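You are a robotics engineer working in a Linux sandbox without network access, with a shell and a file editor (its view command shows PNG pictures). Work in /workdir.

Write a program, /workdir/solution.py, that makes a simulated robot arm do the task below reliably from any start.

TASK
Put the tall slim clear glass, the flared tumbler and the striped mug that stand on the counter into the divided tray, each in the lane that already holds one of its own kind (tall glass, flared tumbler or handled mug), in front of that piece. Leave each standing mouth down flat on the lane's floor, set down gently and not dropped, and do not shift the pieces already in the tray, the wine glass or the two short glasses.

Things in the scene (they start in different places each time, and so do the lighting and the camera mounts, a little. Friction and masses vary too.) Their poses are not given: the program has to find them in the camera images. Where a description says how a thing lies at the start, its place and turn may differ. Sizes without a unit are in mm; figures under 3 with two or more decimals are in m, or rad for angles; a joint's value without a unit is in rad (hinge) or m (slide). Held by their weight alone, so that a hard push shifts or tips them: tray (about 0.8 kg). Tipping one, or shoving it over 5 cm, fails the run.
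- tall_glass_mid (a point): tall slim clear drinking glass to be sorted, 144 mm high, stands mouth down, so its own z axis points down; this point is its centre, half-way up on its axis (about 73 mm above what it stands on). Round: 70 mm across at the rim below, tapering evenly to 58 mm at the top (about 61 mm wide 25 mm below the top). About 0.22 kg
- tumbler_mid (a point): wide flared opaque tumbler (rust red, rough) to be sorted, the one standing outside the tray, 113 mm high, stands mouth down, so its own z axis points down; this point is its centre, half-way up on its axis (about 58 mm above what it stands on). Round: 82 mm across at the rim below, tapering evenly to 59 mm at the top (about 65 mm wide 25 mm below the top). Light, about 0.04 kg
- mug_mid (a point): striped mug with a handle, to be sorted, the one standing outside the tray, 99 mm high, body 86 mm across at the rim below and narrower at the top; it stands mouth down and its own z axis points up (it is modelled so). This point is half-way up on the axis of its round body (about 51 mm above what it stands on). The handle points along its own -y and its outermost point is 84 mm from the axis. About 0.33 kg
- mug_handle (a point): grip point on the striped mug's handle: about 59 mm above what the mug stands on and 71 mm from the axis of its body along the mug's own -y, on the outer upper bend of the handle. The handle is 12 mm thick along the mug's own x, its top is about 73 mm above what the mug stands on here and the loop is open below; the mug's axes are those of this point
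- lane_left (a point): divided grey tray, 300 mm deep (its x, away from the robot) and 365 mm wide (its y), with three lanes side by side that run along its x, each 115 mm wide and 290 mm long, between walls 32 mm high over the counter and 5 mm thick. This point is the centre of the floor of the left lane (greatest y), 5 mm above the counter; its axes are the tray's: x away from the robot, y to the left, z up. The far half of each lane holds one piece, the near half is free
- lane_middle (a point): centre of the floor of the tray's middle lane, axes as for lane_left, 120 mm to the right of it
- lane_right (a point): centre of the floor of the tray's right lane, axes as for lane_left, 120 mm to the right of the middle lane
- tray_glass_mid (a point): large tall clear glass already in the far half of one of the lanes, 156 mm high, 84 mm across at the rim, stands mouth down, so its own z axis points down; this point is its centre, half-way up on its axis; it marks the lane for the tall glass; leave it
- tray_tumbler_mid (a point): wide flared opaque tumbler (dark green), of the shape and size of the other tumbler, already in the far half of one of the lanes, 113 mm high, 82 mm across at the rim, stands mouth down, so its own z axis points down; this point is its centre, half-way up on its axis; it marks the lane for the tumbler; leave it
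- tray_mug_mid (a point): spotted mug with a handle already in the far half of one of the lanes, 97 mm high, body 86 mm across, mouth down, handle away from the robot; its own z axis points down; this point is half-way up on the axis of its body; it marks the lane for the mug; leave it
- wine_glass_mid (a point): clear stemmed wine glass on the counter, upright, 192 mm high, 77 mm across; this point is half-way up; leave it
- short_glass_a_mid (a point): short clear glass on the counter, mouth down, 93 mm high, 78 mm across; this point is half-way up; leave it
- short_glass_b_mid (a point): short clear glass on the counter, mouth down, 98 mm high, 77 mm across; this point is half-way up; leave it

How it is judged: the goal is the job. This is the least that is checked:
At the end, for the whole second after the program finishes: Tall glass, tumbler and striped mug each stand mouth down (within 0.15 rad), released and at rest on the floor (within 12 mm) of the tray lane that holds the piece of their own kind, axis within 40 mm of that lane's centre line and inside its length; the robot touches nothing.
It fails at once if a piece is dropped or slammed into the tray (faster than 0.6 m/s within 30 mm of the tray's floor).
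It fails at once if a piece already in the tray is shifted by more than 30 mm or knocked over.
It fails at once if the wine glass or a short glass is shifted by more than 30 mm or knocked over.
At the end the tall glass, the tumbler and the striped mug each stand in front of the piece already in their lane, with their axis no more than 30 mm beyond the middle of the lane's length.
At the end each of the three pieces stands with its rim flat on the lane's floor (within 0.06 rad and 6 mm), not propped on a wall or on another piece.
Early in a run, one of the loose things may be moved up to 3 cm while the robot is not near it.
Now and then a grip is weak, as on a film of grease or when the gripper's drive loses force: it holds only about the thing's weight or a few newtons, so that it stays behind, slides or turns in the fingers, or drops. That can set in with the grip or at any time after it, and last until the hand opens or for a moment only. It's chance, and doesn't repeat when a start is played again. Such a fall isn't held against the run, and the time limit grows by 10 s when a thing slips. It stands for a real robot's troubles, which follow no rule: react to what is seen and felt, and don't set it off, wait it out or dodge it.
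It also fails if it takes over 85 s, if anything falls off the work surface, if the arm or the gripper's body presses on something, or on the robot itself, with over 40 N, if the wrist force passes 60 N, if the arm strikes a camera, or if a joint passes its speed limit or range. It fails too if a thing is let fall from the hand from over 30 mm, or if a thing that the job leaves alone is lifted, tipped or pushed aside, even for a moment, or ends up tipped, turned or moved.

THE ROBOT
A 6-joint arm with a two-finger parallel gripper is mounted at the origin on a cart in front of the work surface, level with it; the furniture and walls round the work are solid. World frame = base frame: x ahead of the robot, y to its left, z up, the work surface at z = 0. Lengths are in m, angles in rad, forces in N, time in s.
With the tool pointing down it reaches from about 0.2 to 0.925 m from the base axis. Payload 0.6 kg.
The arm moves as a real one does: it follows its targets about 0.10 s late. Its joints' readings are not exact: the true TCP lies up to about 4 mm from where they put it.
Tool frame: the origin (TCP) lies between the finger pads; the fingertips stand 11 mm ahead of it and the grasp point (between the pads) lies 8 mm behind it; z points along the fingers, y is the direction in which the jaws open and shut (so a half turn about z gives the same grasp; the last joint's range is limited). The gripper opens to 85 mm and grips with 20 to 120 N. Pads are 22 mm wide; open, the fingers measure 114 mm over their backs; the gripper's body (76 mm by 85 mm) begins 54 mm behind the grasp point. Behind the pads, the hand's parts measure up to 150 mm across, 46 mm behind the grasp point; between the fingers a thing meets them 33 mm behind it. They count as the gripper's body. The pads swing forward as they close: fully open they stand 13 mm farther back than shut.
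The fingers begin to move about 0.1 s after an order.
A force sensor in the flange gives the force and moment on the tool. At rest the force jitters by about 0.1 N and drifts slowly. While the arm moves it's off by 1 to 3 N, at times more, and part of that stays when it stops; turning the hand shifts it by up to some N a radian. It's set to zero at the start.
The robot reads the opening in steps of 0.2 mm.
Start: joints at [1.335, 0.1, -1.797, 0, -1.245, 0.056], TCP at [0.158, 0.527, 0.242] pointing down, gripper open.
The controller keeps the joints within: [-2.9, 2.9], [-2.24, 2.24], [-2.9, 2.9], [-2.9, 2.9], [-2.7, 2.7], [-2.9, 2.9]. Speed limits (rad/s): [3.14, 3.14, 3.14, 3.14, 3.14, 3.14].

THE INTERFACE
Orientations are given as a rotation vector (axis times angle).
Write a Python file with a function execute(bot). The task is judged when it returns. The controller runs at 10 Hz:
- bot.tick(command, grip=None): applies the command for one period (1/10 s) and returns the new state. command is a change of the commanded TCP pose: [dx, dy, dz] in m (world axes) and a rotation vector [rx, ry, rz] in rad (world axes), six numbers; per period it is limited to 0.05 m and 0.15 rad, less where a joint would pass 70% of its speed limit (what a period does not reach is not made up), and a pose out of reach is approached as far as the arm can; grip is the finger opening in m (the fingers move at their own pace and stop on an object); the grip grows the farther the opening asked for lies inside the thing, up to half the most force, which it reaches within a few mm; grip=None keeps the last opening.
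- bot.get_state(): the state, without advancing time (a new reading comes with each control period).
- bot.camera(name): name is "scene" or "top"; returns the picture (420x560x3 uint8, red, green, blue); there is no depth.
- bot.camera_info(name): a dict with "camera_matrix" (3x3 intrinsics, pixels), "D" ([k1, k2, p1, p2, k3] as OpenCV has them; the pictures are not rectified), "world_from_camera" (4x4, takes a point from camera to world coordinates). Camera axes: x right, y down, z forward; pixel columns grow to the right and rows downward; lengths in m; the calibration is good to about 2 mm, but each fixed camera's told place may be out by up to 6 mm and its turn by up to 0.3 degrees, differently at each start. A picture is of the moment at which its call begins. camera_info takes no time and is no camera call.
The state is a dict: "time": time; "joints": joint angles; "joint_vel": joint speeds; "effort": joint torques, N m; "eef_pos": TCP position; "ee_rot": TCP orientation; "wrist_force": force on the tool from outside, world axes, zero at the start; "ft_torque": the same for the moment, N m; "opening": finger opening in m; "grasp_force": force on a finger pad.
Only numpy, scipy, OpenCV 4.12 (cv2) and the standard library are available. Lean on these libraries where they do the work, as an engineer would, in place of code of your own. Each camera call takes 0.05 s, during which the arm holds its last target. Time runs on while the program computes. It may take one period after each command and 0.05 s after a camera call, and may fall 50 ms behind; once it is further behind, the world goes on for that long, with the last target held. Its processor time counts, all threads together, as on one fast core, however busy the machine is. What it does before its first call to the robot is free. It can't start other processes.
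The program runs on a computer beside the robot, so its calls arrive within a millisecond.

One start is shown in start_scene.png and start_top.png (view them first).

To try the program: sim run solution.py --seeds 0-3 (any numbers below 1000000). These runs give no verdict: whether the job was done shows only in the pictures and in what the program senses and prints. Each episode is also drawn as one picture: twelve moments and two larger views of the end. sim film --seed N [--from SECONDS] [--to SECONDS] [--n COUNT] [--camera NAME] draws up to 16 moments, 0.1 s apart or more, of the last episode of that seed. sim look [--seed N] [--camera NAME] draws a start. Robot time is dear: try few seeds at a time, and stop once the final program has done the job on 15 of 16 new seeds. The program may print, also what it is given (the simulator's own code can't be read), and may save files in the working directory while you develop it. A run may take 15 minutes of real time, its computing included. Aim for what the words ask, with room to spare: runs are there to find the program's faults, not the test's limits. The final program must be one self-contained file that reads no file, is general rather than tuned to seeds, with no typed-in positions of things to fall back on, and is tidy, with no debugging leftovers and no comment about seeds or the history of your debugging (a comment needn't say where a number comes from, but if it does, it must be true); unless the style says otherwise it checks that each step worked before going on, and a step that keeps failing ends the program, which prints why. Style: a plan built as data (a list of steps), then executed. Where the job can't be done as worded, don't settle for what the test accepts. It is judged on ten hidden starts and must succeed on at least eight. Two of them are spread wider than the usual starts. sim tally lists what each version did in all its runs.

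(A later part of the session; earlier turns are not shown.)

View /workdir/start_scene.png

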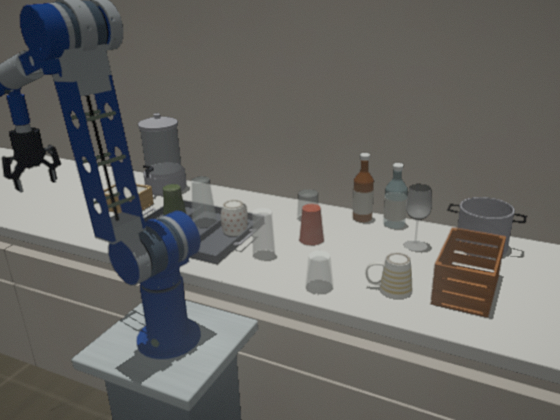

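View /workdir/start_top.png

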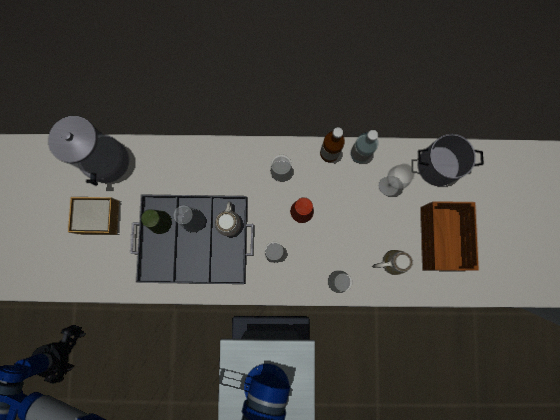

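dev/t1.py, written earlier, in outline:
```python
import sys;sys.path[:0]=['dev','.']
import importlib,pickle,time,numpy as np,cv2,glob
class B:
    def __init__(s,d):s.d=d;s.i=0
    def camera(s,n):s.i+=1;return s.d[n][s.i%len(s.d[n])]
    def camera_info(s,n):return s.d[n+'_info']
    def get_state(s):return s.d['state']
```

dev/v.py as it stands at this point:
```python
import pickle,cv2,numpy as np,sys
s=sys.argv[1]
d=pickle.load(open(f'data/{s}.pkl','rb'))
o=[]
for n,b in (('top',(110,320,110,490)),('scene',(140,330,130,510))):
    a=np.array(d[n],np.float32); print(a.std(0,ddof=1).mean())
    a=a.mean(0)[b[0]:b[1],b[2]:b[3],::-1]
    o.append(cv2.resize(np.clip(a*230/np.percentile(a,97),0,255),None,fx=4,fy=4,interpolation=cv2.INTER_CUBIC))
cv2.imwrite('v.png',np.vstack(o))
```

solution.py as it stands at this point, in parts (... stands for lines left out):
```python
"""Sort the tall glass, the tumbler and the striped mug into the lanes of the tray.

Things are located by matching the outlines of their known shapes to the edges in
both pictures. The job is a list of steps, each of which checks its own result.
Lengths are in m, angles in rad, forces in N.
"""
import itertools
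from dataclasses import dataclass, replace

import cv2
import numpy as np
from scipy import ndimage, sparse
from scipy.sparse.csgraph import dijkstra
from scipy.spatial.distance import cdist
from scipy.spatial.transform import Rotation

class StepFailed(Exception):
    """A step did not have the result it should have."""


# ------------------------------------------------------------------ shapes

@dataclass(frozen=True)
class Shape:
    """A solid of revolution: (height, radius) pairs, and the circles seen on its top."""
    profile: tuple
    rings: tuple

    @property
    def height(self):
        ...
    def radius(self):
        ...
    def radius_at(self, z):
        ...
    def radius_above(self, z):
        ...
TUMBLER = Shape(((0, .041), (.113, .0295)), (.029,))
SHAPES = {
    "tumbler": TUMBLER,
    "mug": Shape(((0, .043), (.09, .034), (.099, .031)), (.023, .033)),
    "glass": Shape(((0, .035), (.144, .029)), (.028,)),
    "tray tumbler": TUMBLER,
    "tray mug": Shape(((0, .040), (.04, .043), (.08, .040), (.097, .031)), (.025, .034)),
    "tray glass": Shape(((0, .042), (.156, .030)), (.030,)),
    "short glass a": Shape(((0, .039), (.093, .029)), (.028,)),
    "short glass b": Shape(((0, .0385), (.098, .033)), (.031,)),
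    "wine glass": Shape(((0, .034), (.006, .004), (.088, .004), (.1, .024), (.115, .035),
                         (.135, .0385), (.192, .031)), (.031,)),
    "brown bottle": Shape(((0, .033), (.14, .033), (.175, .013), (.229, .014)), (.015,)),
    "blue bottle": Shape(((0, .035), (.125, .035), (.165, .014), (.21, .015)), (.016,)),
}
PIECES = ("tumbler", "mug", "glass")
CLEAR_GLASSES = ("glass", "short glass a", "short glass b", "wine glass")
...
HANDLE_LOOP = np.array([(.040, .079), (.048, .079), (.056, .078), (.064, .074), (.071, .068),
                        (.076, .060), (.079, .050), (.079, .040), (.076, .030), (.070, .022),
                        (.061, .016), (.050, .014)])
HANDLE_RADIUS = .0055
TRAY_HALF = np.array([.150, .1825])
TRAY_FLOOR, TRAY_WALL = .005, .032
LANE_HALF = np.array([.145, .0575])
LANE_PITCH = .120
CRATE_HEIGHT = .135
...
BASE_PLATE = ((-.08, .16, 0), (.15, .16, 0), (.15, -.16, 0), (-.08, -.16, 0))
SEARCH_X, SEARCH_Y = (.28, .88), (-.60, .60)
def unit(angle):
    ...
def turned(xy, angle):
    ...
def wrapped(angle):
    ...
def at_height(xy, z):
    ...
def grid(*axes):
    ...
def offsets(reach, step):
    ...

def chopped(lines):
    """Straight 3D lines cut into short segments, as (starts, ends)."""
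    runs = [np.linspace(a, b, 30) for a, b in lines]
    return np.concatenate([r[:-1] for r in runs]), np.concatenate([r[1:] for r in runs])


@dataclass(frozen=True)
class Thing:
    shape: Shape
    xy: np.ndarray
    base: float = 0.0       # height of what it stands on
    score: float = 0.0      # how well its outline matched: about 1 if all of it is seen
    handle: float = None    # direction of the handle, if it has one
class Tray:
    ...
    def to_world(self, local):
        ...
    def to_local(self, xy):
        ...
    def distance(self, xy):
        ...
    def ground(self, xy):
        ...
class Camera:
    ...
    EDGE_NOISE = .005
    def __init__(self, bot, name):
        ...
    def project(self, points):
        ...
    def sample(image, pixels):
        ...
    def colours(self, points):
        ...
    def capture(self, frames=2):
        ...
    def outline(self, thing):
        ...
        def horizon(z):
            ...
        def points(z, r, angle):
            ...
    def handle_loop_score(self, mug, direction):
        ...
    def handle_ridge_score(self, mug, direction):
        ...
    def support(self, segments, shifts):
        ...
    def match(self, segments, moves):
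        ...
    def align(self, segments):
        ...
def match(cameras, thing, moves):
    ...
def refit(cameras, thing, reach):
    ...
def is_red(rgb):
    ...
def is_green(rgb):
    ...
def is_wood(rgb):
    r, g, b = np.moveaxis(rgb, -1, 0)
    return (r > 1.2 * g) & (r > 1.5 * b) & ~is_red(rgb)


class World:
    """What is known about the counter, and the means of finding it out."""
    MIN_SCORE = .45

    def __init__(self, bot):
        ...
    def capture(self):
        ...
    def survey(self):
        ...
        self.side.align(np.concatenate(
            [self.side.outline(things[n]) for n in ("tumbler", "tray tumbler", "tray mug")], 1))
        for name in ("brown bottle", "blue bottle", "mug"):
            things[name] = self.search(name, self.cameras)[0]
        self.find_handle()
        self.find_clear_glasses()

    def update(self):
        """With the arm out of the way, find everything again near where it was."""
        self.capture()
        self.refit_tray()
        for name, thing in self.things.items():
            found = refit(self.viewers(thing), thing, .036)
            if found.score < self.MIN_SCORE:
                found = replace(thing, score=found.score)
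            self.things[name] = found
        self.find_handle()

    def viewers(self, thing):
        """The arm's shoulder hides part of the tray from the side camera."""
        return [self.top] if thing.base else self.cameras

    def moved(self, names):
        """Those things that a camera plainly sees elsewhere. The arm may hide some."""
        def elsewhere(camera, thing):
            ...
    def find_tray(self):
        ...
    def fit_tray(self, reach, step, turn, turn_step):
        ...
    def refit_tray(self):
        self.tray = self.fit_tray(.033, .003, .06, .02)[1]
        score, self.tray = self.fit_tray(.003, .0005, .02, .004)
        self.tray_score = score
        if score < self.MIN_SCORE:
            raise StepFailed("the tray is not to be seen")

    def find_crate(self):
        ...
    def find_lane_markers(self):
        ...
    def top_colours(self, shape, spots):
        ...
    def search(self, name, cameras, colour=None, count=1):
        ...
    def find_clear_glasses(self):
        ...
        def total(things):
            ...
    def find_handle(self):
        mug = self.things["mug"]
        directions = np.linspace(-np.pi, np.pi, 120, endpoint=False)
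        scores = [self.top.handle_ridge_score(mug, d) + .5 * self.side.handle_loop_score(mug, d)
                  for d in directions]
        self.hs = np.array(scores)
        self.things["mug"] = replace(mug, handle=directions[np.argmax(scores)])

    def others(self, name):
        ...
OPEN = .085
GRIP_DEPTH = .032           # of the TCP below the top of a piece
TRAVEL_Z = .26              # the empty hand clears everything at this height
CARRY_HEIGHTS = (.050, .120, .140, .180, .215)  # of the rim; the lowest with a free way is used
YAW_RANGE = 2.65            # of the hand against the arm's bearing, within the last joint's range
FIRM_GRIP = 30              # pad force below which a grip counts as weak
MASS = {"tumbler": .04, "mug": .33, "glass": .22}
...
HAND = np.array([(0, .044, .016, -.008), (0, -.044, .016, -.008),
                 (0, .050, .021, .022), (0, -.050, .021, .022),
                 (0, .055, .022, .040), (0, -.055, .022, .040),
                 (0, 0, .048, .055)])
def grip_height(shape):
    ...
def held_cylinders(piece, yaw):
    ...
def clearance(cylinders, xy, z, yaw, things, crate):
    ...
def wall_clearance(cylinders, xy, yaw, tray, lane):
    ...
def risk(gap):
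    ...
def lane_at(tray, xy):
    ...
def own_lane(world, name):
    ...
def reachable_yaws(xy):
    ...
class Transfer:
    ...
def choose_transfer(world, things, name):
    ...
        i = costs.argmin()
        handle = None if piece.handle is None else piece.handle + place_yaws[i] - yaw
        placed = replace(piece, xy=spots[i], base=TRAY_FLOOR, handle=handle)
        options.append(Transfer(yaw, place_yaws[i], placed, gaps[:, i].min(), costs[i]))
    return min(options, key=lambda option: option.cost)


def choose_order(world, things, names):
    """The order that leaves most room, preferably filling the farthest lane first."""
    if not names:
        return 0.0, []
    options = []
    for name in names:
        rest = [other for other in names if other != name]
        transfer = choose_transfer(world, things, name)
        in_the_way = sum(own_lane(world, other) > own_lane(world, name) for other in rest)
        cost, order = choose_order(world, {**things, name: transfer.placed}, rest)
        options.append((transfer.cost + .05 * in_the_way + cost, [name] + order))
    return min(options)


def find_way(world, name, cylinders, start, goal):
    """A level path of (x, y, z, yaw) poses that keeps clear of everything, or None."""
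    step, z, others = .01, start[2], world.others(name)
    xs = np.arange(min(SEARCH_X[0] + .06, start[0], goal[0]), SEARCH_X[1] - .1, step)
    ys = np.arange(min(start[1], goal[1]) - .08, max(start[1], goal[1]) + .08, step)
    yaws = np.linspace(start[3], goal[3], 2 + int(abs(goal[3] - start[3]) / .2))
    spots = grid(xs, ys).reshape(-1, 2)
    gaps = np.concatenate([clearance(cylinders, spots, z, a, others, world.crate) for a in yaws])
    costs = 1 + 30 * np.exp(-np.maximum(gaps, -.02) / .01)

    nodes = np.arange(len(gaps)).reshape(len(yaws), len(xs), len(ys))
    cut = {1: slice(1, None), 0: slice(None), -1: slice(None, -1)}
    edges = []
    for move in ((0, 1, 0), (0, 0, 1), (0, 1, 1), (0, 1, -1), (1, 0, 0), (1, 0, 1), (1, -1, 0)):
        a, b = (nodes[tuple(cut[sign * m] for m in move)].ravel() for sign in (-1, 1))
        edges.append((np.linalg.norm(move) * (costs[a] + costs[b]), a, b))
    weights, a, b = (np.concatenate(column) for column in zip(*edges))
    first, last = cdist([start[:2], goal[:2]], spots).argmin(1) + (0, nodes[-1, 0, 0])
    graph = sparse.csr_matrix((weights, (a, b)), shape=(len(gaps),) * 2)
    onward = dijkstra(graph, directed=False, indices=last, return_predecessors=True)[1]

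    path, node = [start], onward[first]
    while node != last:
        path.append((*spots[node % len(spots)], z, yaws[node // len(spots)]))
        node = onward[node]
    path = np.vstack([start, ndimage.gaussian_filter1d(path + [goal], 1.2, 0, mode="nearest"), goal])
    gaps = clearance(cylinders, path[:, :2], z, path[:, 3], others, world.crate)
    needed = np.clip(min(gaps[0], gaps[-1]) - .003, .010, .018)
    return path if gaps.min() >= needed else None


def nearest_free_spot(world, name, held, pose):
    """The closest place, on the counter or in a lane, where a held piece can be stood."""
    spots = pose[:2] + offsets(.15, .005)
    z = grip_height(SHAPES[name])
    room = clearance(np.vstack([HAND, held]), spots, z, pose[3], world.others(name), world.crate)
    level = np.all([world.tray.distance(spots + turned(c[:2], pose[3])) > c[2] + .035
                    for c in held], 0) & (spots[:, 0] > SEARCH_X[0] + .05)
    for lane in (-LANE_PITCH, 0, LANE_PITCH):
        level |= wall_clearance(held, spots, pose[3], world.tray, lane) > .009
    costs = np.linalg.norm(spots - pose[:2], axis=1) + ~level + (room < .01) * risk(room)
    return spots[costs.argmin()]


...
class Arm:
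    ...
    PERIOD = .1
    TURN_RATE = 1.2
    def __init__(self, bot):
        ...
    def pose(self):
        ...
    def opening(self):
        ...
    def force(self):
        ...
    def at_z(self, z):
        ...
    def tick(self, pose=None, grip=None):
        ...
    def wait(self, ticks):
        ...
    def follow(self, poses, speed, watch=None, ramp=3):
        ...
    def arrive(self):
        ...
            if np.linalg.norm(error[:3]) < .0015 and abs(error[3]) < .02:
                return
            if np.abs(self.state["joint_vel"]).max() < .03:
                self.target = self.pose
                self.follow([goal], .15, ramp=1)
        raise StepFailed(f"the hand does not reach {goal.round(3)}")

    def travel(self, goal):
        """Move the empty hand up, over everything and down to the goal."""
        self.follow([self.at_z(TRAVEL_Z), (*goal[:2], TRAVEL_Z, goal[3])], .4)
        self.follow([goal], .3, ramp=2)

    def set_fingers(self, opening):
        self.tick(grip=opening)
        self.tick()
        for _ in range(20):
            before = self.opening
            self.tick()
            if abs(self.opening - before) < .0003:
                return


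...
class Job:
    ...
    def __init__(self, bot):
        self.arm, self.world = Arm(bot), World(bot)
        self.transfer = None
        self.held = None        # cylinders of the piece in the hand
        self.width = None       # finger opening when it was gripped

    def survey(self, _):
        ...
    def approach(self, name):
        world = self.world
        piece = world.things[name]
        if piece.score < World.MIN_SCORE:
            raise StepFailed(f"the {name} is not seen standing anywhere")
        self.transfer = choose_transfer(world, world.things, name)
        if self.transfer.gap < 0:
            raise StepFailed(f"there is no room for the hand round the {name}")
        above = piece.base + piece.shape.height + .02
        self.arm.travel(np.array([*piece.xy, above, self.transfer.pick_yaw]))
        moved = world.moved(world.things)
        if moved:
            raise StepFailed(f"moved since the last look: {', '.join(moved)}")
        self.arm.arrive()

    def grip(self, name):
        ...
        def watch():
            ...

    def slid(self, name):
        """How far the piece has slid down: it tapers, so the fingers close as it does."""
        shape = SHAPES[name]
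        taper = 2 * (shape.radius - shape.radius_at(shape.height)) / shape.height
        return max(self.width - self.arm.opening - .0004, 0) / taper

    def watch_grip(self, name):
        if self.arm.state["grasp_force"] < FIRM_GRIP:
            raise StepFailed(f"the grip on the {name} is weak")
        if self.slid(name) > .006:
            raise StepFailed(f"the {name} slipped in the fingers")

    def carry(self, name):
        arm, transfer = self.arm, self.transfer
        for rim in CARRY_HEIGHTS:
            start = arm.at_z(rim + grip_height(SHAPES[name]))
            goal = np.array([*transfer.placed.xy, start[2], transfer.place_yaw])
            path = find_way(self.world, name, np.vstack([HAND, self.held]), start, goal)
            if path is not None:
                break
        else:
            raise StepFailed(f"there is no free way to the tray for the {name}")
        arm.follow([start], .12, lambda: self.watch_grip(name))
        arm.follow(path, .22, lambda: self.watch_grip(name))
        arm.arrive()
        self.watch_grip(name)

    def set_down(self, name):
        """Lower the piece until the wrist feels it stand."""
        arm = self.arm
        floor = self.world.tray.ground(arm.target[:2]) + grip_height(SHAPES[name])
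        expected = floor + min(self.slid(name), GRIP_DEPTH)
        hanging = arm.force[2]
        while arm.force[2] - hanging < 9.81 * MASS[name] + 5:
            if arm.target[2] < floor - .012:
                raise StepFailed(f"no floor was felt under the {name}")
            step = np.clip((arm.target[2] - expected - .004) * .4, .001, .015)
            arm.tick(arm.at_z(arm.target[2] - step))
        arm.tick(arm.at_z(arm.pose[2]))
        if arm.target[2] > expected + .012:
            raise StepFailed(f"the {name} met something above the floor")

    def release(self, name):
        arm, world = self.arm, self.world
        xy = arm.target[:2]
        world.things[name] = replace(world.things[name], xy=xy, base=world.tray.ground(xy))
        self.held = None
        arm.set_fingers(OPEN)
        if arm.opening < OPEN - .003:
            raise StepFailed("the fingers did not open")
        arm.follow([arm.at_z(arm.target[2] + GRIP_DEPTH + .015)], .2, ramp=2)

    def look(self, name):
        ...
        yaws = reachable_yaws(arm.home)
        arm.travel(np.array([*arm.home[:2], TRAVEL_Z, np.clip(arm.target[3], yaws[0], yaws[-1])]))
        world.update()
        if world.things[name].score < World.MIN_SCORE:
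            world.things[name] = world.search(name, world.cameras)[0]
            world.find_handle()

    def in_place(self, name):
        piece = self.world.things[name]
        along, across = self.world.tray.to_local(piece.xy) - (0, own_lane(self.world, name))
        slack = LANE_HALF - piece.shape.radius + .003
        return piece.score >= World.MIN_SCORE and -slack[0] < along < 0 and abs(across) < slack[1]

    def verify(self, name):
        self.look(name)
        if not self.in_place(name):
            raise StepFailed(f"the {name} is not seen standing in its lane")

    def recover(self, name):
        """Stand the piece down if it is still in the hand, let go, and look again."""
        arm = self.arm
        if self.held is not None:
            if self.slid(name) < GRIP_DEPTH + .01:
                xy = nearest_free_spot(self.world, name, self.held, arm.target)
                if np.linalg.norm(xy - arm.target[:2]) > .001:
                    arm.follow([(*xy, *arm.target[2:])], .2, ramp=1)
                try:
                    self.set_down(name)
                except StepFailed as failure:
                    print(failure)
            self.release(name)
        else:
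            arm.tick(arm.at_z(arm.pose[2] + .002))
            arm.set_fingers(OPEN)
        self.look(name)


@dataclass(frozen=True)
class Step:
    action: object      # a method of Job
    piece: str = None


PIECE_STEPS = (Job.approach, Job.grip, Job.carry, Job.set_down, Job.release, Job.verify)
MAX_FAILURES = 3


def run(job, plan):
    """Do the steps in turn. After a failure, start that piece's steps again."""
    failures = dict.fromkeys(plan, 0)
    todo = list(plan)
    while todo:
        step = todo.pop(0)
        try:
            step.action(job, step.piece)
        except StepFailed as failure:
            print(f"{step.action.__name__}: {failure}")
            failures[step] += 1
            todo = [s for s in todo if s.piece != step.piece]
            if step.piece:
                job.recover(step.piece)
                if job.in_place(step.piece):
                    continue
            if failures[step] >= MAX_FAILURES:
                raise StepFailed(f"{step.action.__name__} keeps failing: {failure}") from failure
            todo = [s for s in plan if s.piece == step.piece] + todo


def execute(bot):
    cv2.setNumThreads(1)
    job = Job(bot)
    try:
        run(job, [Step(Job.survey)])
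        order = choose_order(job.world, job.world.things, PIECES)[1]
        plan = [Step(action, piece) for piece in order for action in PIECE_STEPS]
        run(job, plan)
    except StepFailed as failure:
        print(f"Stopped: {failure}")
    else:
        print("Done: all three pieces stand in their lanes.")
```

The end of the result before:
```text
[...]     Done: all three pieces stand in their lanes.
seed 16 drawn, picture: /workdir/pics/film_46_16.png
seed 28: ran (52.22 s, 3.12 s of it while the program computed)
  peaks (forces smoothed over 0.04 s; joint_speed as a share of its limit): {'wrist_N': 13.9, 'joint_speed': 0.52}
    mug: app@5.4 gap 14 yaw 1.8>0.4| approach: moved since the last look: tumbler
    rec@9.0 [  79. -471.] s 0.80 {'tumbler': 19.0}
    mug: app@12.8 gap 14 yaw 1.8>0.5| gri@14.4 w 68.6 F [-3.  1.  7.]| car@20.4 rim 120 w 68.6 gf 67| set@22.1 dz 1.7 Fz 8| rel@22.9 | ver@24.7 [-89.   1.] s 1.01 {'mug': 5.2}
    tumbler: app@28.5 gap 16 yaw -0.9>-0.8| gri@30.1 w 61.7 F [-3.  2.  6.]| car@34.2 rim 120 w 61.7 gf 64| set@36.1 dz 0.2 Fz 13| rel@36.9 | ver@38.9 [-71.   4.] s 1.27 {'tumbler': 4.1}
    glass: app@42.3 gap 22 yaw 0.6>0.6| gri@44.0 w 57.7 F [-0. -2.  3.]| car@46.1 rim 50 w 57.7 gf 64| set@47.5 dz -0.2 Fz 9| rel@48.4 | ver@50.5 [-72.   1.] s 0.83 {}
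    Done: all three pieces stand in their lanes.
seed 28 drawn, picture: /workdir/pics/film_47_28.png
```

```bash
cd /workdir; cat > dev/end.py <<'E'
import sys;seeds=sys.argv[1:];sys.argv=['','solution'];sys.path[:0]=['dev']
from t1 import *
from scipy.spatial.transform import Rotation as Ro
A=[];b=[];ims=[]
for s in seeds:
    d=pickle.load(open(f'data/run{s}.pkl','rb'))
    I={n:[i[3] for i in d['im'] if i[0]==n] for n in('top','scene')}
    for n in I:d[n]=I[n][:2]
    w=S.World(B(d));w.survey();old=dict(w.things);t0=w.tray
    for n in I:d[n]=I[n][-2:]
    w.capture();w.refit_tray();o=f'{s} tray {np.linalg.norm(w.tray.xy-t0.xy)*1e3:.1f}'
    for k in S.PIECES:
        L=[l[3] for l in d['log'] if l[0]=='set_down '+k]
        if not L:continue
        st=L[-1];R=Ro.from_rotvec(st['ee_rot']).as_matrix()[:2,:2]
        t=S.refit([w.top],S.Thing(S.SHAPES[k],st['eef_pos'][:2],.005),.012);e=(t.xy-st['eef_pos'][:2])*1e3
        o+=f' {k} {e.round(1)} tool {(e@R).round(1)}';A.append([*R[:,1],1]);b.append(e@R[:,1])
    print(o,{n:round(float(m),1) for n,t in old.items() if n not in S.PIECES and (m:=np.linalg.norm(S.refit(w.viewers(t),t,.034).xy-t.xy)*1e3)>2})
    u,v=w.top.project(S.at_height(w.tray.xy,.05)).astype(int);a=w.top.rgb[v-60:v+60,u-75:u+75]
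    u,v=w.side.project(S.at_height(w.tray.xy,.05)).astype(int);c=w.side.rgb[v-50:v+50,u-70:u+80]
    im=cv2.resize(np.clip(np.vstack([a,c])*235,0,255).astype(np.uint8)[...,::-1],None,fx=2.2,fy=2.2,interpolation=cv2.INTER_CUBIC)
    cv2.putText(im,s,(3,16),0,.6,(0,0,255),2);ims.append(im)
print(np.linalg.lstsq(np.array(A),np.array(b))[0],np.std(b))
while len(ims)%6:ims.append(ims[0]*0)
cv2.imwrite('m.png',np.vstack([np.hstack(ims[i:i+6]) for i in range(0,len(ims),6)]))
E
python3 dev/end.py 2 7 13 14 16 28
```

View /workdir/m.png

```text
2 tray 0.0 tumbler [ 0.5 -1. ] tool [-0.5  1. ] mug [0.5 2. ] tool [ 1.4 -1.5] glass [0.  3.5] tool [-2.2 -2.7] {}
7 tray 0.0 tumbler [-3.5  0. ] tool [-2.1 -2.8] mug [-5.  0.] tool [-4.4 -2.4] glass [0.5 1. ] tool [-0.5 -1. ] {}
13 tray 0.0 tumbler [0. 4.] tool [-2.8 -2.8] mug [0.5 2.5] tool [-0.8 -2.4] glass [-4.  1.] tool [-1.5  3.8] {}
14 tray 0.0 tumbler [2. 6.] tool [-2.7 -5.7] mug [0.5 4.5] tool [-0.  -4.5] glass [-0.5  4. ] tool [-2.5 -3.1] {}
16 tray 0.0 tumbler [1.5 0. ] tool [0.3 1.5] mug [1. 3.] tool [ 0.1 -3.2] glass [-1.   2.5] tool [-0.9 -2.5] {}
28 tray 0.0 tumbler [0.  4.5] tool [-3.4 -3. ] mug [-5.5  1.5] tool [-4.  -4.1] glass [-1.  2.] tool [ 0.3 -2.2] {}
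[0.46058305 7.38680641 3.31835433] 2.191917250148595
```

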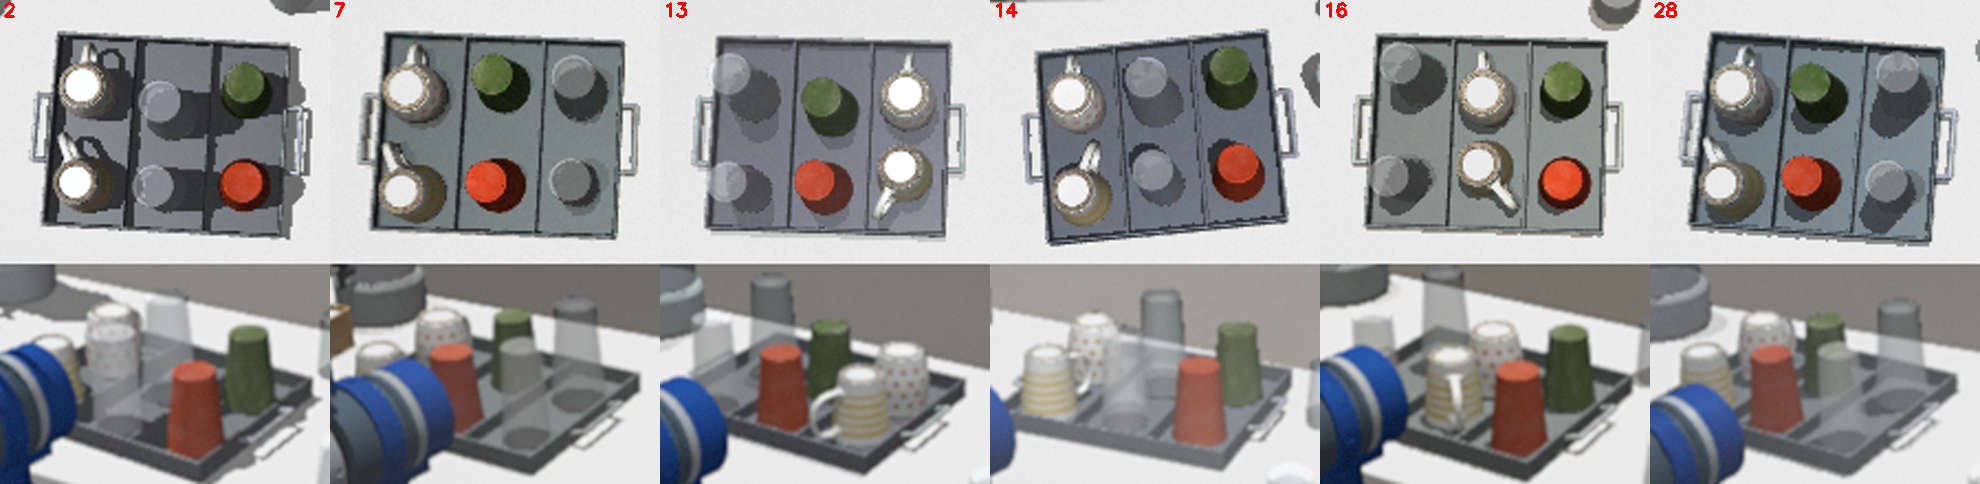

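```bash
cd /workdir; python3 - <<'E'
def R(a,b):
    global s
    assert a in s,a
    s=s.replace(a,b)
def B(a,b,c):
    global s
    i=s.index(a);j=s.index(b,i);s=s[:i]+c+s[j:]
s=open('dev/p1.py').read()
R("        self.tray_score = score\n","");R("        self.hs = np.array(scores)\n","")
B('    def update(self)','    def viewers','''    def update(self, lost=None):
        """Find everything again near where it was, and a lost piece wherever it is."""
        self.capture()
        self.refit_tray()
        self.find_crate()
        for name, thing in self.things.items():
            found = refit(self.viewers(thing), thing, .036)
            if found.score < self.FAINT_SCORE:
                found = replace(thing, score=found.score)
            self.things[name] = found
        if lost:
            colour = is_red if lost == "tumbler" else None
            options = self.search(lost, self.cameras, colour, count=3)
            self.things[lost] = max((refit(self.viewers(thing), thing, .004) for thing in options),
                                    key=lambda thing: thing.score)
        self.find_handle()

''')
R("    MIN_SCORE = .45\n","    MIN_SCORE = .45     # outline match that counts as having seen a thing\n    FAINT_SCORE = .3    # below this a match says nothing about where the thing is\n")
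open('dev/p1.py','w').write(s)

s=open('dev/p2.py').read()
B('def choose_order','def find_way','')
R('''def find_way(world, name, cylinders, start, goal):
    """A level path of (x, y, z, yaw) poses that keeps clear of everything, or None."""
    step, z, others = .01, start[2], world.others(name)
''','''def find_way(cylinders, start, goal, others, crate):
    """A level path of (x, y, z, yaw) poses that keeps clear of everything, or None."""
    step, z = .01, start[2]
''')
R("spots, z, a, others, world.crate)","spots, z, a, others, crate)")
R("path[:, 3], others, world.crate)","path[:, 3], others, crate)")
R('''    path = np.vstack([start, ndimage.gaussian_filter1d(path + [goal], 1.2, 0, mode="nearest"), goal])
''','''    rounded = ndimage.gaussian_filter1d(path + [goal], 1.2, axis=0, mode="nearest")
    path = np.vstack([start, rounded, goal])
''')
R('def nearest_free_spot','''def plan_carry(world, things, name, transfer, rims=CARRY_HEIGHTS):
    """The path to the tray, as low as the things on the way allow, or None."""
    piece = things[name]
    others = [thing for other, thing in things.items() if other != name]
    cylinders = np.vstack([HAND, held_cylinders(piece, transfer.pick_yaw)])
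    levels = np.add(rims, grip_height(piece.shape))
    for z in levels:
        path = find_way(cylinders, (*piece.xy, z, transfer.pick_yaw),
                        (*transfer.placed.xy, z, transfer.place_yaw), others, world.crate)
        if path is None:
            continue
        low = path - (0, 0, z - levels[0], 0)
        gaps = clearance(cylinders, low[:, :2], levels[0], low[:, 3], others, world.crate)
        tight = np.flatnonzero(gaps < .025)
        if not len(tight):
            return low
        return np.vstack([low[:tight[0] + 1], path[tight[0]:tight[-1] + 1], low[tight[-1]:]])
    return None


def choose_order(world):
    """The order of the pieces that leaves most room and needs least lifting over things."""
    @functools.cache
    def best(names):
        if not names:
            return 0.0, ()
        things = {**world.things, **{n: placed[n] for n in PIECES if n not in names}}
        options = []
        for name in names:
            rest = tuple(other for other in names if other != name)
            transfer = choose_transfer(world, things, name)
            blocked = plan_carry(world, things, name, transfer, CARRY_HEIGHTS[:1]) is None
            detours = sum(own_lane(world, other) > own_lane(world, name) for other in rest)
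            cost, order = best(rest)
            options.append((cost + transfer.cost + .15 * blocked + .05 * detours, (name, *order)))
        return min(options)

    placed = {name: choose_transfer(world, world.things, name).placed for name in PIECES}
    return best(PIECES)[1]


def nearest_free_spot''')
R('''goal[3])], .4)
''','''goal[3])], .4)
        self.arrive()
''')
B('        moved = world.moved','    def grip(','''        moved = world.moved(sorted(world.things.keys() - self.rechecked))
        self.rechecked.update(moved)
        if moved:
            raise StepFailed(f"moved since the last look: {', '.join(moved)}")
        self.path = plan_carry(world, world.things, name, self.transfer)
        if self.path is None:
            raise StepFailed(f"there is no free way to the tray for the {name}")
        self.arm.arrive()

''')
R('''        self.transfer = None
''','''        self.rechecked = set()  # things that seemed to have moved and were looked at again
        self.transfer = None
        self.path = None
''')
B('        arm, transfer = self.arm, self.transfer','    def set_down','''        watch = functools.partial(self.watch_grip, name)
        self.arm.follow(self.path[:1], .12, watch)
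        self.arm.follow(self.path, .18, watch)
        self.arm.arrive()
        watch()

''')
B('    def look(','    def in_place','''    def look(self, lost=None):
        """Take the arm out of the cameras' way and bring the world up to date."""
        arm = self.arm
        yaws = reachable_yaws(arm.home)
        arm.travel(arm.home[:2], np.clip(arm.target[3], yaws[0], yaws[-1]))
        self.world.update(lost)

''')
B('    def travel(','    def set_fingers','''    def travel(self, xy, yaw):
        """Move the empty hand up and over everything."""
        self.follow([self.at_z(TRAVEL_Z), (*xy, TRAVEL_Z, yaw)], .4)
        self.arrive()

''')
B('        above = piece.base','        moved = world','''        self.arm.travel(piece.xy, self.transfer.pick_yaw)
        self.arm.follow([self.arm.at_z(piece.base + piece.shape.height + .02)], .3, ramp=2)
''')
B('    def in_place(','    def recover','''    def verify(self, name):
        self.look()
        self.check_place(name)

    def check_place(self, name):
        piece = self.world.things[name]
        along, across = self.world.tray.to_local(piece.xy) - (0, own_lane(self.world, name))
        slack = LANE_HALF - piece.shape.radius + .003
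        if piece.score < World.MIN_SCORE or not -slack[0] < along < 0 or abs(across) > slack[1]:
            raise StepFailed(f"the {name} is not seen standing in its lane")

''')
B('    def recover(','@dataclass(frozen=True)\nclass Step:','''    def recover(self, name):
        """Stand the piece down if it is still in the hand, let go, and look again."""
        arm = self.arm
        if self.held is None:
            arm.tick(arm.at_z(arm.pose[2] + .002))
            arm.set_fingers(OPEN)
        else:
            if self.holding(name):
                xy = nearest_free_spot(self.world, name, self.held, arm.target)
                if np.linalg.norm(xy - arm.target[:2]) > .001:
                    arm.follow([(*xy, *arm.target[2:])], .2, ramp=1)
                try:
                    self.set_down(name)
                except StepFailed as failure:
                    print(f"recover: {failure}")
            self.release(name)
        self.look(lost=name)


''')
R('''    def watch_grip(''','''    def holding(self, name):
        return self.arm.opening > 2 * SHAPES[name].radius_at(SHAPES[name].height) - .006

    def watch_grip(''')
B('        expected = floor + min','    def release','''        hanging = arm.force[2]
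        while arm.force[2] - hanging < 9.81 * MASS[name] + 5:
            if not self.holding(name):
                raise StepFailed(f"the {name} has left the fingers")
            if arm.target[2] < floor - .008:
                raise StepFailed(f"no floor was felt under the {name}")
            gap = arm.target[2] - floor - self.slid(name)
            arm.tick(arm.at_z(arm.target[2] - np.clip(.4 * (gap - .004), .001, .015)))
        arm.tick(arm.at_z(arm.pose[2]))
        if arm.target[2] - floor - self.slid(name) > .012:
            raise StepFailed(f"the {name} met something above the floor")

''')
R("return max(self.width - self.arm.opening - .0004, 0) / taper","return np.clip((self.width - self.arm.opening - .0004) / taper, 0, GRIP_DEPTH)")
B('            todo = [s for s in todo if','def execute','''            if step.piece:
                job.recover(step.piece)
            if failures[step] >= MAX_FAILURES:
                raise StepFailed(f"{step.action.__name__} keeps failing: {failure}") from failure
            todo = ([s for s in plan if s.piece == step.piece]
                    + [s for s in todo if s.piece != step.piece])


''')
R("choose_order(job.world, job.world.things, PIECES)[1]","choose_order(job.world)")
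R('''        run(job, plan)
''','''        run(job, plan)
        for piece in PIECES:
            job.check_place(piece)
''')
open('dev/p2.py','w').write(s)
E
sed -i 's/^import itertools/import functools\nimport itertools/' dev/p1.py
cat dev/p1.py dev/p2.py > solution.py
cat > dev/t3.py <<'E'
import sys;sys.argv=['','solution'];sys.path[:0]=['dev']
from t1 import *
cv2.setNumThreads(1)
for s in range(40):
    w=S.World(B(pickle.load(open(f'data/{s}.pkl','rb'))));w.survey();old=dict(w.things);o=str(w.moved(w.things))
    for k in S.PIECES:
        w.update(k);o+=''.join(f' DRIFT {n} {e*1e3:.0f}' for n in old if (e:=np.linalg.norm(old[n].xy-w.things[n].xy))>.0025)
    t=time.time();order=S.choose_order(w);o+=f' {time.time()-t:.1f}s'
    for k in order:
        tr=S.choose_transfer(w,w.things,k);p=S.plan_carry(w,w.things,k,tr)
        o+=f' | {k} gap {tr.gap*1e3:.0f} rim {(p[:,2].max()-S.grip_height(S.SHAPES[k]))*1e3:.0f} len {np.linalg.norm(np.diff(p[:,:3],axis=0),axis=1).sum():.2f} x {p[:,0].min():.2f}'
        w.things[k]=tr.placed
    print(s,o)
E
python3 dev/t3.py
```

```text
0 [] 0.4s | tumbler gap 16 rim 50 len 0.46 x 0.49 | glass gap 22 rim 50 len 0.67 x 0.50 | mug gap 14 rim 50 len 0.38 x 0.50
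1 [] 0.7s | glass gap 22 rim 50 len 0.58 x 0.48 | mug gap 14 rim 50 len 0.76 x 0.45 | tumbler gap 16 rim 50 len 0.29 x 0.49
2 [] 0.6s | mug gap 15 rim 120 len 0.88 x 0.34 | glass gap 22 rim 120 len 0.79 x 0.35 | tumbler gap 16 rim 50 len 0.18 x 0.42
3 [] 0.9s | glass gap 22 rim 50 len 0.21 x 0.45 | mug gap 14 rim 50 len 0.82 x 0.34 | tumbler gap 16 rim 50 len 0.63 x 0.34
4 [] 0.5s | glass gap 22 rim 50 len 0.41 x 0.49 | mug gap 14 rim 50 len 0.69 x 0.48 | tumbler gap 16 rim 50 len 0.40 x 0.49
5 [] 0.6s | tumbler gap 16 rim 50 len 0.46 x 0.51 | glass gap 22 rim 50 len 0.54 x 0.42 | mug gap 15 rim 50 len 0.35 x 0.52
6 [] 0.6s | mug gap 15 rim 50 len 0.77 x 0.44 | glass gap 22 rim 50 len 0.28 x 0.46 | tumbler gap 16 rim 50 len 0.47 x 0.47
7 [] 0.6s | mug gap 14 rim 50 len 0.90 x 0.34 | tumbler gap 16 rim 50 len 0.70 x 0.34 | glass gap 22 rim 50 len 0.16 x 0.44
8 [] 0.7s | tumbler gap 16 rim 50 len 0.26 x 0.52 | mug gap 14 rim 50 len 0.72 x 0.37 | glass gap 22 rim 50 len 0.69 x 0.39
9 [] 0.5s | tumbler gap 16 rim 50 len 0.37 x 0.45 | glass gap 22 rim 50 len 0.86 x 0.34 | mug gap 15 rim 50 len 0.28 x 0.47
10 [] 0.6s | glass gap 22 rim 50 len 0.30 x 0.45 | mug gap 14 rim 50 len 0.75 x 0.34 | tumbler gap 16 rim 50 len 0.47 x 0.41
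11 [] 0.5s | tumbler gap 16 rim 50 len 0.79 x 0.37 | mug gap 14 rim 50 len 0.77 x 0.34 | glass gap 22 rim 50 len 0.24 x 0.42
12 [] 0.7s | glass gap 22 rim 50 len 0.47 x 0.44 | mug gap 14 rim 50 len 0.60 x 0.41 | tumbler gap 16 rim 50 len 0.50 x 0.44
13 [] 0.4s | glass gap 22 rim 50 len 0.69 x 0.38 | mug gap 14 rim 50 len 0.21 x 0.52 | tumbler gap 16 rim 50 len 0.72 x 0.38
14 [] 0.6s | glass gap 22 rim 50 len 0.27 x 0.54 | mug gap 14 rim 50 len 0.73 x 0.39 | tumbler gap 16 rim 50 len 0.30 x 0.47
15 [] 0.5s | tumbler gap 16 rim 50 len 0.54 x 0.41 | glass gap 22 rim 50 len 0.64 x 0.42 | mug gap 14 rim 50 len 0.45 x 0.45
16 [] 0.7s | glass gap 22 rim 50 len 0.62 x 0.41 | mug gap 13 rim 120 len 0.80 x 0.34 | tumbler gap 16 rim 50 len 0.17 x 0.42
17 [] 0.6s | tumbler gap 16 rim 50 len 0.42 x 0.48 | mug gap 14 rim 50 len 0.48 x 0.48 | glass gap 22 rim 50 len 0.49 x 0.41
18 [] 0.6s | tumbler gap 16 rim 50 len 0.67 x 0.44 | mug gap 14 rim 50 len 0.37 x 0.42 | glass gap 22 rim 50 len 0.56 x 0.39
19 [] 0.5s | mug gap 14 rim 50 len 0.40 x 0.44 | glass gap 22 rim 50 len 0.83 x 0.36 | tumbler gap 16 rim 50 len 0.32 x 0.48
20 [] 0.5s | mug gap 14 rim 50 len 0.61 x 0.45 | glass gap 22 rim 50 len 0.67 x 0.46 | tumbler gap 16 rim 50 len 0.28 x 0.47
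21 [] 0.5s | glass gap 22 rim 50 len 0.16 x 0.43 | mug gap 14 rim 50 len 0.80 x 0.34 | tumbler gap 16 rim 50 len 0.71 x 0.35
22 [] 0.5s | mug gap 15 rim 50 len 0.21 x 0.47 | tumbler gap 16 rim 50 len 0.80 x 0.34 | glass gap 22 rim 50 len 0.64 x 0.34
23 [] 0.4s | mug gap 14 rim 50 len 0.32 x 0.43 | tumbler gap 16 rim 50 len 0.84 x 0.38 | glass gap 22 rim 50 len 0.36 x 0.52
24 [] 0.5s | tumbler gap 16 rim 50 len 0.32 x 0.46 | glass gap 22 rim 50 len 0.79 x 0.34 | mug gap 15 rim 50 len 0.31 x 0.48
25 [] 0.4s | mug gap 15 rim 50 len 0.49 x 0.43 | glass gap 22 rim 50 len 0.68 x 0.44 | tumbler gap 16 rim 50 len 0.38 x 0.48
26 [] 0.5s | tumbler gap 16 rim 120 len 0.85 x 0.43 | mug gap 14 rim 50 len 0.36 x 0.41 | glass gap 22 rim 50 len 0.34 x 0.45
27 [] 0.6s | glass gap 22 rim 50 len 0.58 x 0.45 | mug gap 14 rim 50 len 0.58 x 0.44 | tumbler gap 16 rim 50 len 0.48 x 0.45
28 [] 0.6s | glass gap 22 rim 50 len 0.21 x 0.49 | mug gap 14 rim 50 len 0.69 x 0.36 | tumbler gap 16 rim 50 len 0.61 x 0.35
29 [] 0.4s | glass gap 22 rim 50 len 0.21 x 0.44 | tumbler gap 16 rim 50 len 0.83 x 0.34 | mug gap 11 rim 50 len 0.87 x 0.34
30 [] 0.4s | tumbler gap 16 rim 50 len 0.32 x 0.48 | glass gap 22 rim 50 len 0.70 x 0.38 | mug gap 14 rim 50 len 0.34 x 0.47
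31 [] 0.6s | mug gap 14 rim 50 len 0.57 x 0.48 | tumbler gap 16 rim 50 len 0.28 x 0.47 | glass gap 22 rim 50 len 0.52 x 0.39
32 [] 0.5s | mug gap 14 rim 50 len 0.50 x 0.41 | glass gap 22 rim 50 len 0.49 x 0.44 | tumbler gap 16 rim 50 len 0.61 x 0.44
33 [] 0.5s | mug gap 14 rim 50 len 0.46 x 0.41 | tumbler gap 16 rim 50 len 0.70 x 0.40 | glass gap 22 rim 50 len 0.56 x 0.43
34 [] 0.5s | tumbler gap 16 rim 50 len 0.49 x 0.48 | glass gap 22 rim 50 len 0.42 x 0.49 | mug gap 14 rim 50 len 0.46 x 0.41
35 [] 0.5s | glass gap 22 rim 50 len 0.73 x 0.38 | tumbler gap 16 rim 50 len 0.86 x 0.39 | mug gap 14 rim 50 len 0.31 x 0.37
36 [] 0.5s | tumbler gap 16 rim 120 len 0.89 x 0.43 | mug gap 14 rim 50 len 0.32 x 0.39 | glass gap 22 rim 50 len 0.37 x 0.44
37 [] 0.7s | tumbler gap 16 rim 50 len 0.85 x 0.36 | glass gap 22 rim 50 len 0.29 x 0.45 | mug gap 15 rim 50 len 0.40 x 0.42
38 [] 0.5s | glass gap 22 rim 50 len 1.05 x 0.41 | mug gap 14 rim 50 len 0.42 x 0.41 | tumbler gap 16 rim 50 len 0.45 x 0.42
39 [] 0.7s | mug gap 14 rim 50 len 0.58 x 0.49 | glass gap 22 rim 50 len 0.50 x 0.52 | tumbler gap 16 rim 50 len 0.14 x 0.47
```

```bash
cd /workdir; python3 - <<'E'
s=open('dev/p2.py').read()
a="        return np.vstack([low[:tight[0] + 1], path[tight[0]:tight[-1] + 1], low[tight[-1]:]])\n"
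assert a in s
s=s.replace(a,"""        up, down = max(tight[0] - 1, 0), min(tight[-1] + 1, len(path) - 1)
        return np.vstack([low[:up + 1], path[up:down + 1], low[down:]])
""")
open('dev/p2.py','w').write(s)
E
cat > dev/inj.py <<'E'
_t=_Rec.tick
def _tick(s,c,grip=None):
    for k,n in list(_F.items()):
        if s.tag=='carry '+k:
            _F[k]-=1
            if n==0: grip=s.b.get_state()['opening']+.0026;del _F[k]
    return _t(s,c,grip)
_Rec.tick=_tick
E
cat > dev/inj.sh <<'E'
cd /workdir; cat dev/p1.py dev/p2.py > solution.py; (cat solution.py dev/log.py dev/inj.py; echo "_F=$2") > dev/loosened.py; sim run dev/loosened.py --seeds $1;  mv run.pkl data/run$1.pkl
E
bash dev/inj.sh 4 "{'glass':17,'mug':18}"; bash dev/inj.sh 15 "{'tumbler':28,'mug':27}"
```

```text
seed 4: ran (68.65 s, 4.05 s of it while the program computed)
  peaks (forces smoothed over 0.04 s; joint_speed as a share of its limit): {'wrist_N': 57.08, 'joint_speed': 0.37}
  printed:
    glass: app@5.8 gap 22 yaw -0.0>-0.0| gri@7.5 w 57.5 F [1. 3. 2.]| car@9.4 rim 50 w 60.1 gf 0| carry: the grip on the glass is weak
    recover: the glass met something above the floor
    rec@12.7 [ -84. -217.] s 0.86 {'glass': 180.1}
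    glass: app@16.0 gap 22 yaw -0.0>-0.0| gri@17.7 w 57.7 F [2. 4. 2.]| car@20.0 rim 50 w 57.7 gf 64| set@21.4 dz 1.6 Fz 8| rel@22.3 | ver@24.3 [-72.  -2.] s 0.79 {}
    mug: app@29.5 gap 14 yaw -0.4>-0.7| gri@31.1 w 69.0 F [0. 5. 4.]| car@33.1 rim 50 w 71.3 gf 11| carry: the grip on the mug is weak
    rec@38.4 [ -54. -468.] s 0.97 {'mug': 194.4}
    mug: app@43.3 gap 14 yaw -0.5>-0.6| gri@44.9 w 69.0 F [-1.  5.  8.]| car@48.7 rim 50 w 68.8 gf 66| set@50.1 dz 0.9 Fz 10| rel@50.9 | ver@52.9 [-52.  -0.] s 0.95 {}
    tumbler: app@57.6 gap 16 yaw -1.2>-1.2| gri@59.2 w 62.2 F [3. 5. 4.]| car@62.6 rim 50 w 62.2 gf 65| set@64.0 dz 0.3 Fz 12| rel@64.8 | ver@67.0 [-72.   1.] s 1.30 {}
    Done: all three pieces stand in their lanes.
seed 4 drawn, picture: /workdir/pics/film_48_4.png
1 run
seed 15: ran (75.34 s, 4.44 s of it while the program computed)
  peaks (forces smoothed over 0.04 s; joint_speed as a share of its limit): {'wrist_N': 15.62, 'joint_speed': 0.48}
  printed:
    tumbler: app@5.5 gap 16 yaw 0.5>0.5| approach: moved since the last look: glass
    rec@8.7 [-109. -520.] s 1.16 {'glass': 26.4}
    tumbler: app@12.5 gap 16 yaw 0.5>0.5| gri@14.1 w 61.7 F [-1. -1.  7.]| car@17.1 rim 50 w 64.2 gf 7| carry: the grip on the tumbler is weak
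    rec@21.2 [ -96. -123.] s 1.32 {'tumbler': 397.1}
    tumbler: app@24.3 gap 16 yaw 0.0>0.0| gri@25.9 w 61.7 F [-0. -2.  5.]| car@27.7 rim 50 w 61.7 gf 65| set@29.1 dz 1.8 Fz 9| rel@29.9 | ver@31.9 [-73.   4.] s 1.24 {'tumbler': 4.5}
    glass: app@36.6 gap 22 yaw 0.7>0.7| gri@38.3 w 58.1 F [ 0. -1.  3.]| car@43.2 rim 50 w 58.1 gf 65| set@44.6 dz -0.1 Fz 9| rel@45.5 | ver@47.2 [-73.   1.] s 0.89 {}
    mug: app@52.0 gap 14 yaw 1.1>0.4| gri@53.6 w 69.0 F [-2.  1.  7.]| car@56.5 rim 50 w 71.5 gf 8| carry: the grip on the mug is weak
    rec@61.8 [ -69. -174.] s 1.07 {'mug': 263.3}
    mug: app@65.5 gap 14 yaw 0.9>0.4| gri@67.1 w 68.8 F [-2.  0. 10.]| car@69.5 rim 50 w 68.6 gf 67| set@70.9 dz 0.9 Fz 11| rel@71.7 | ver@73.7 [-89.   1.] s 1.05 {}
    Done: all three pieces stand in their lanes.
seed 15 drawn, picture: /workdir/pics/film_49_15.png
1 run
```

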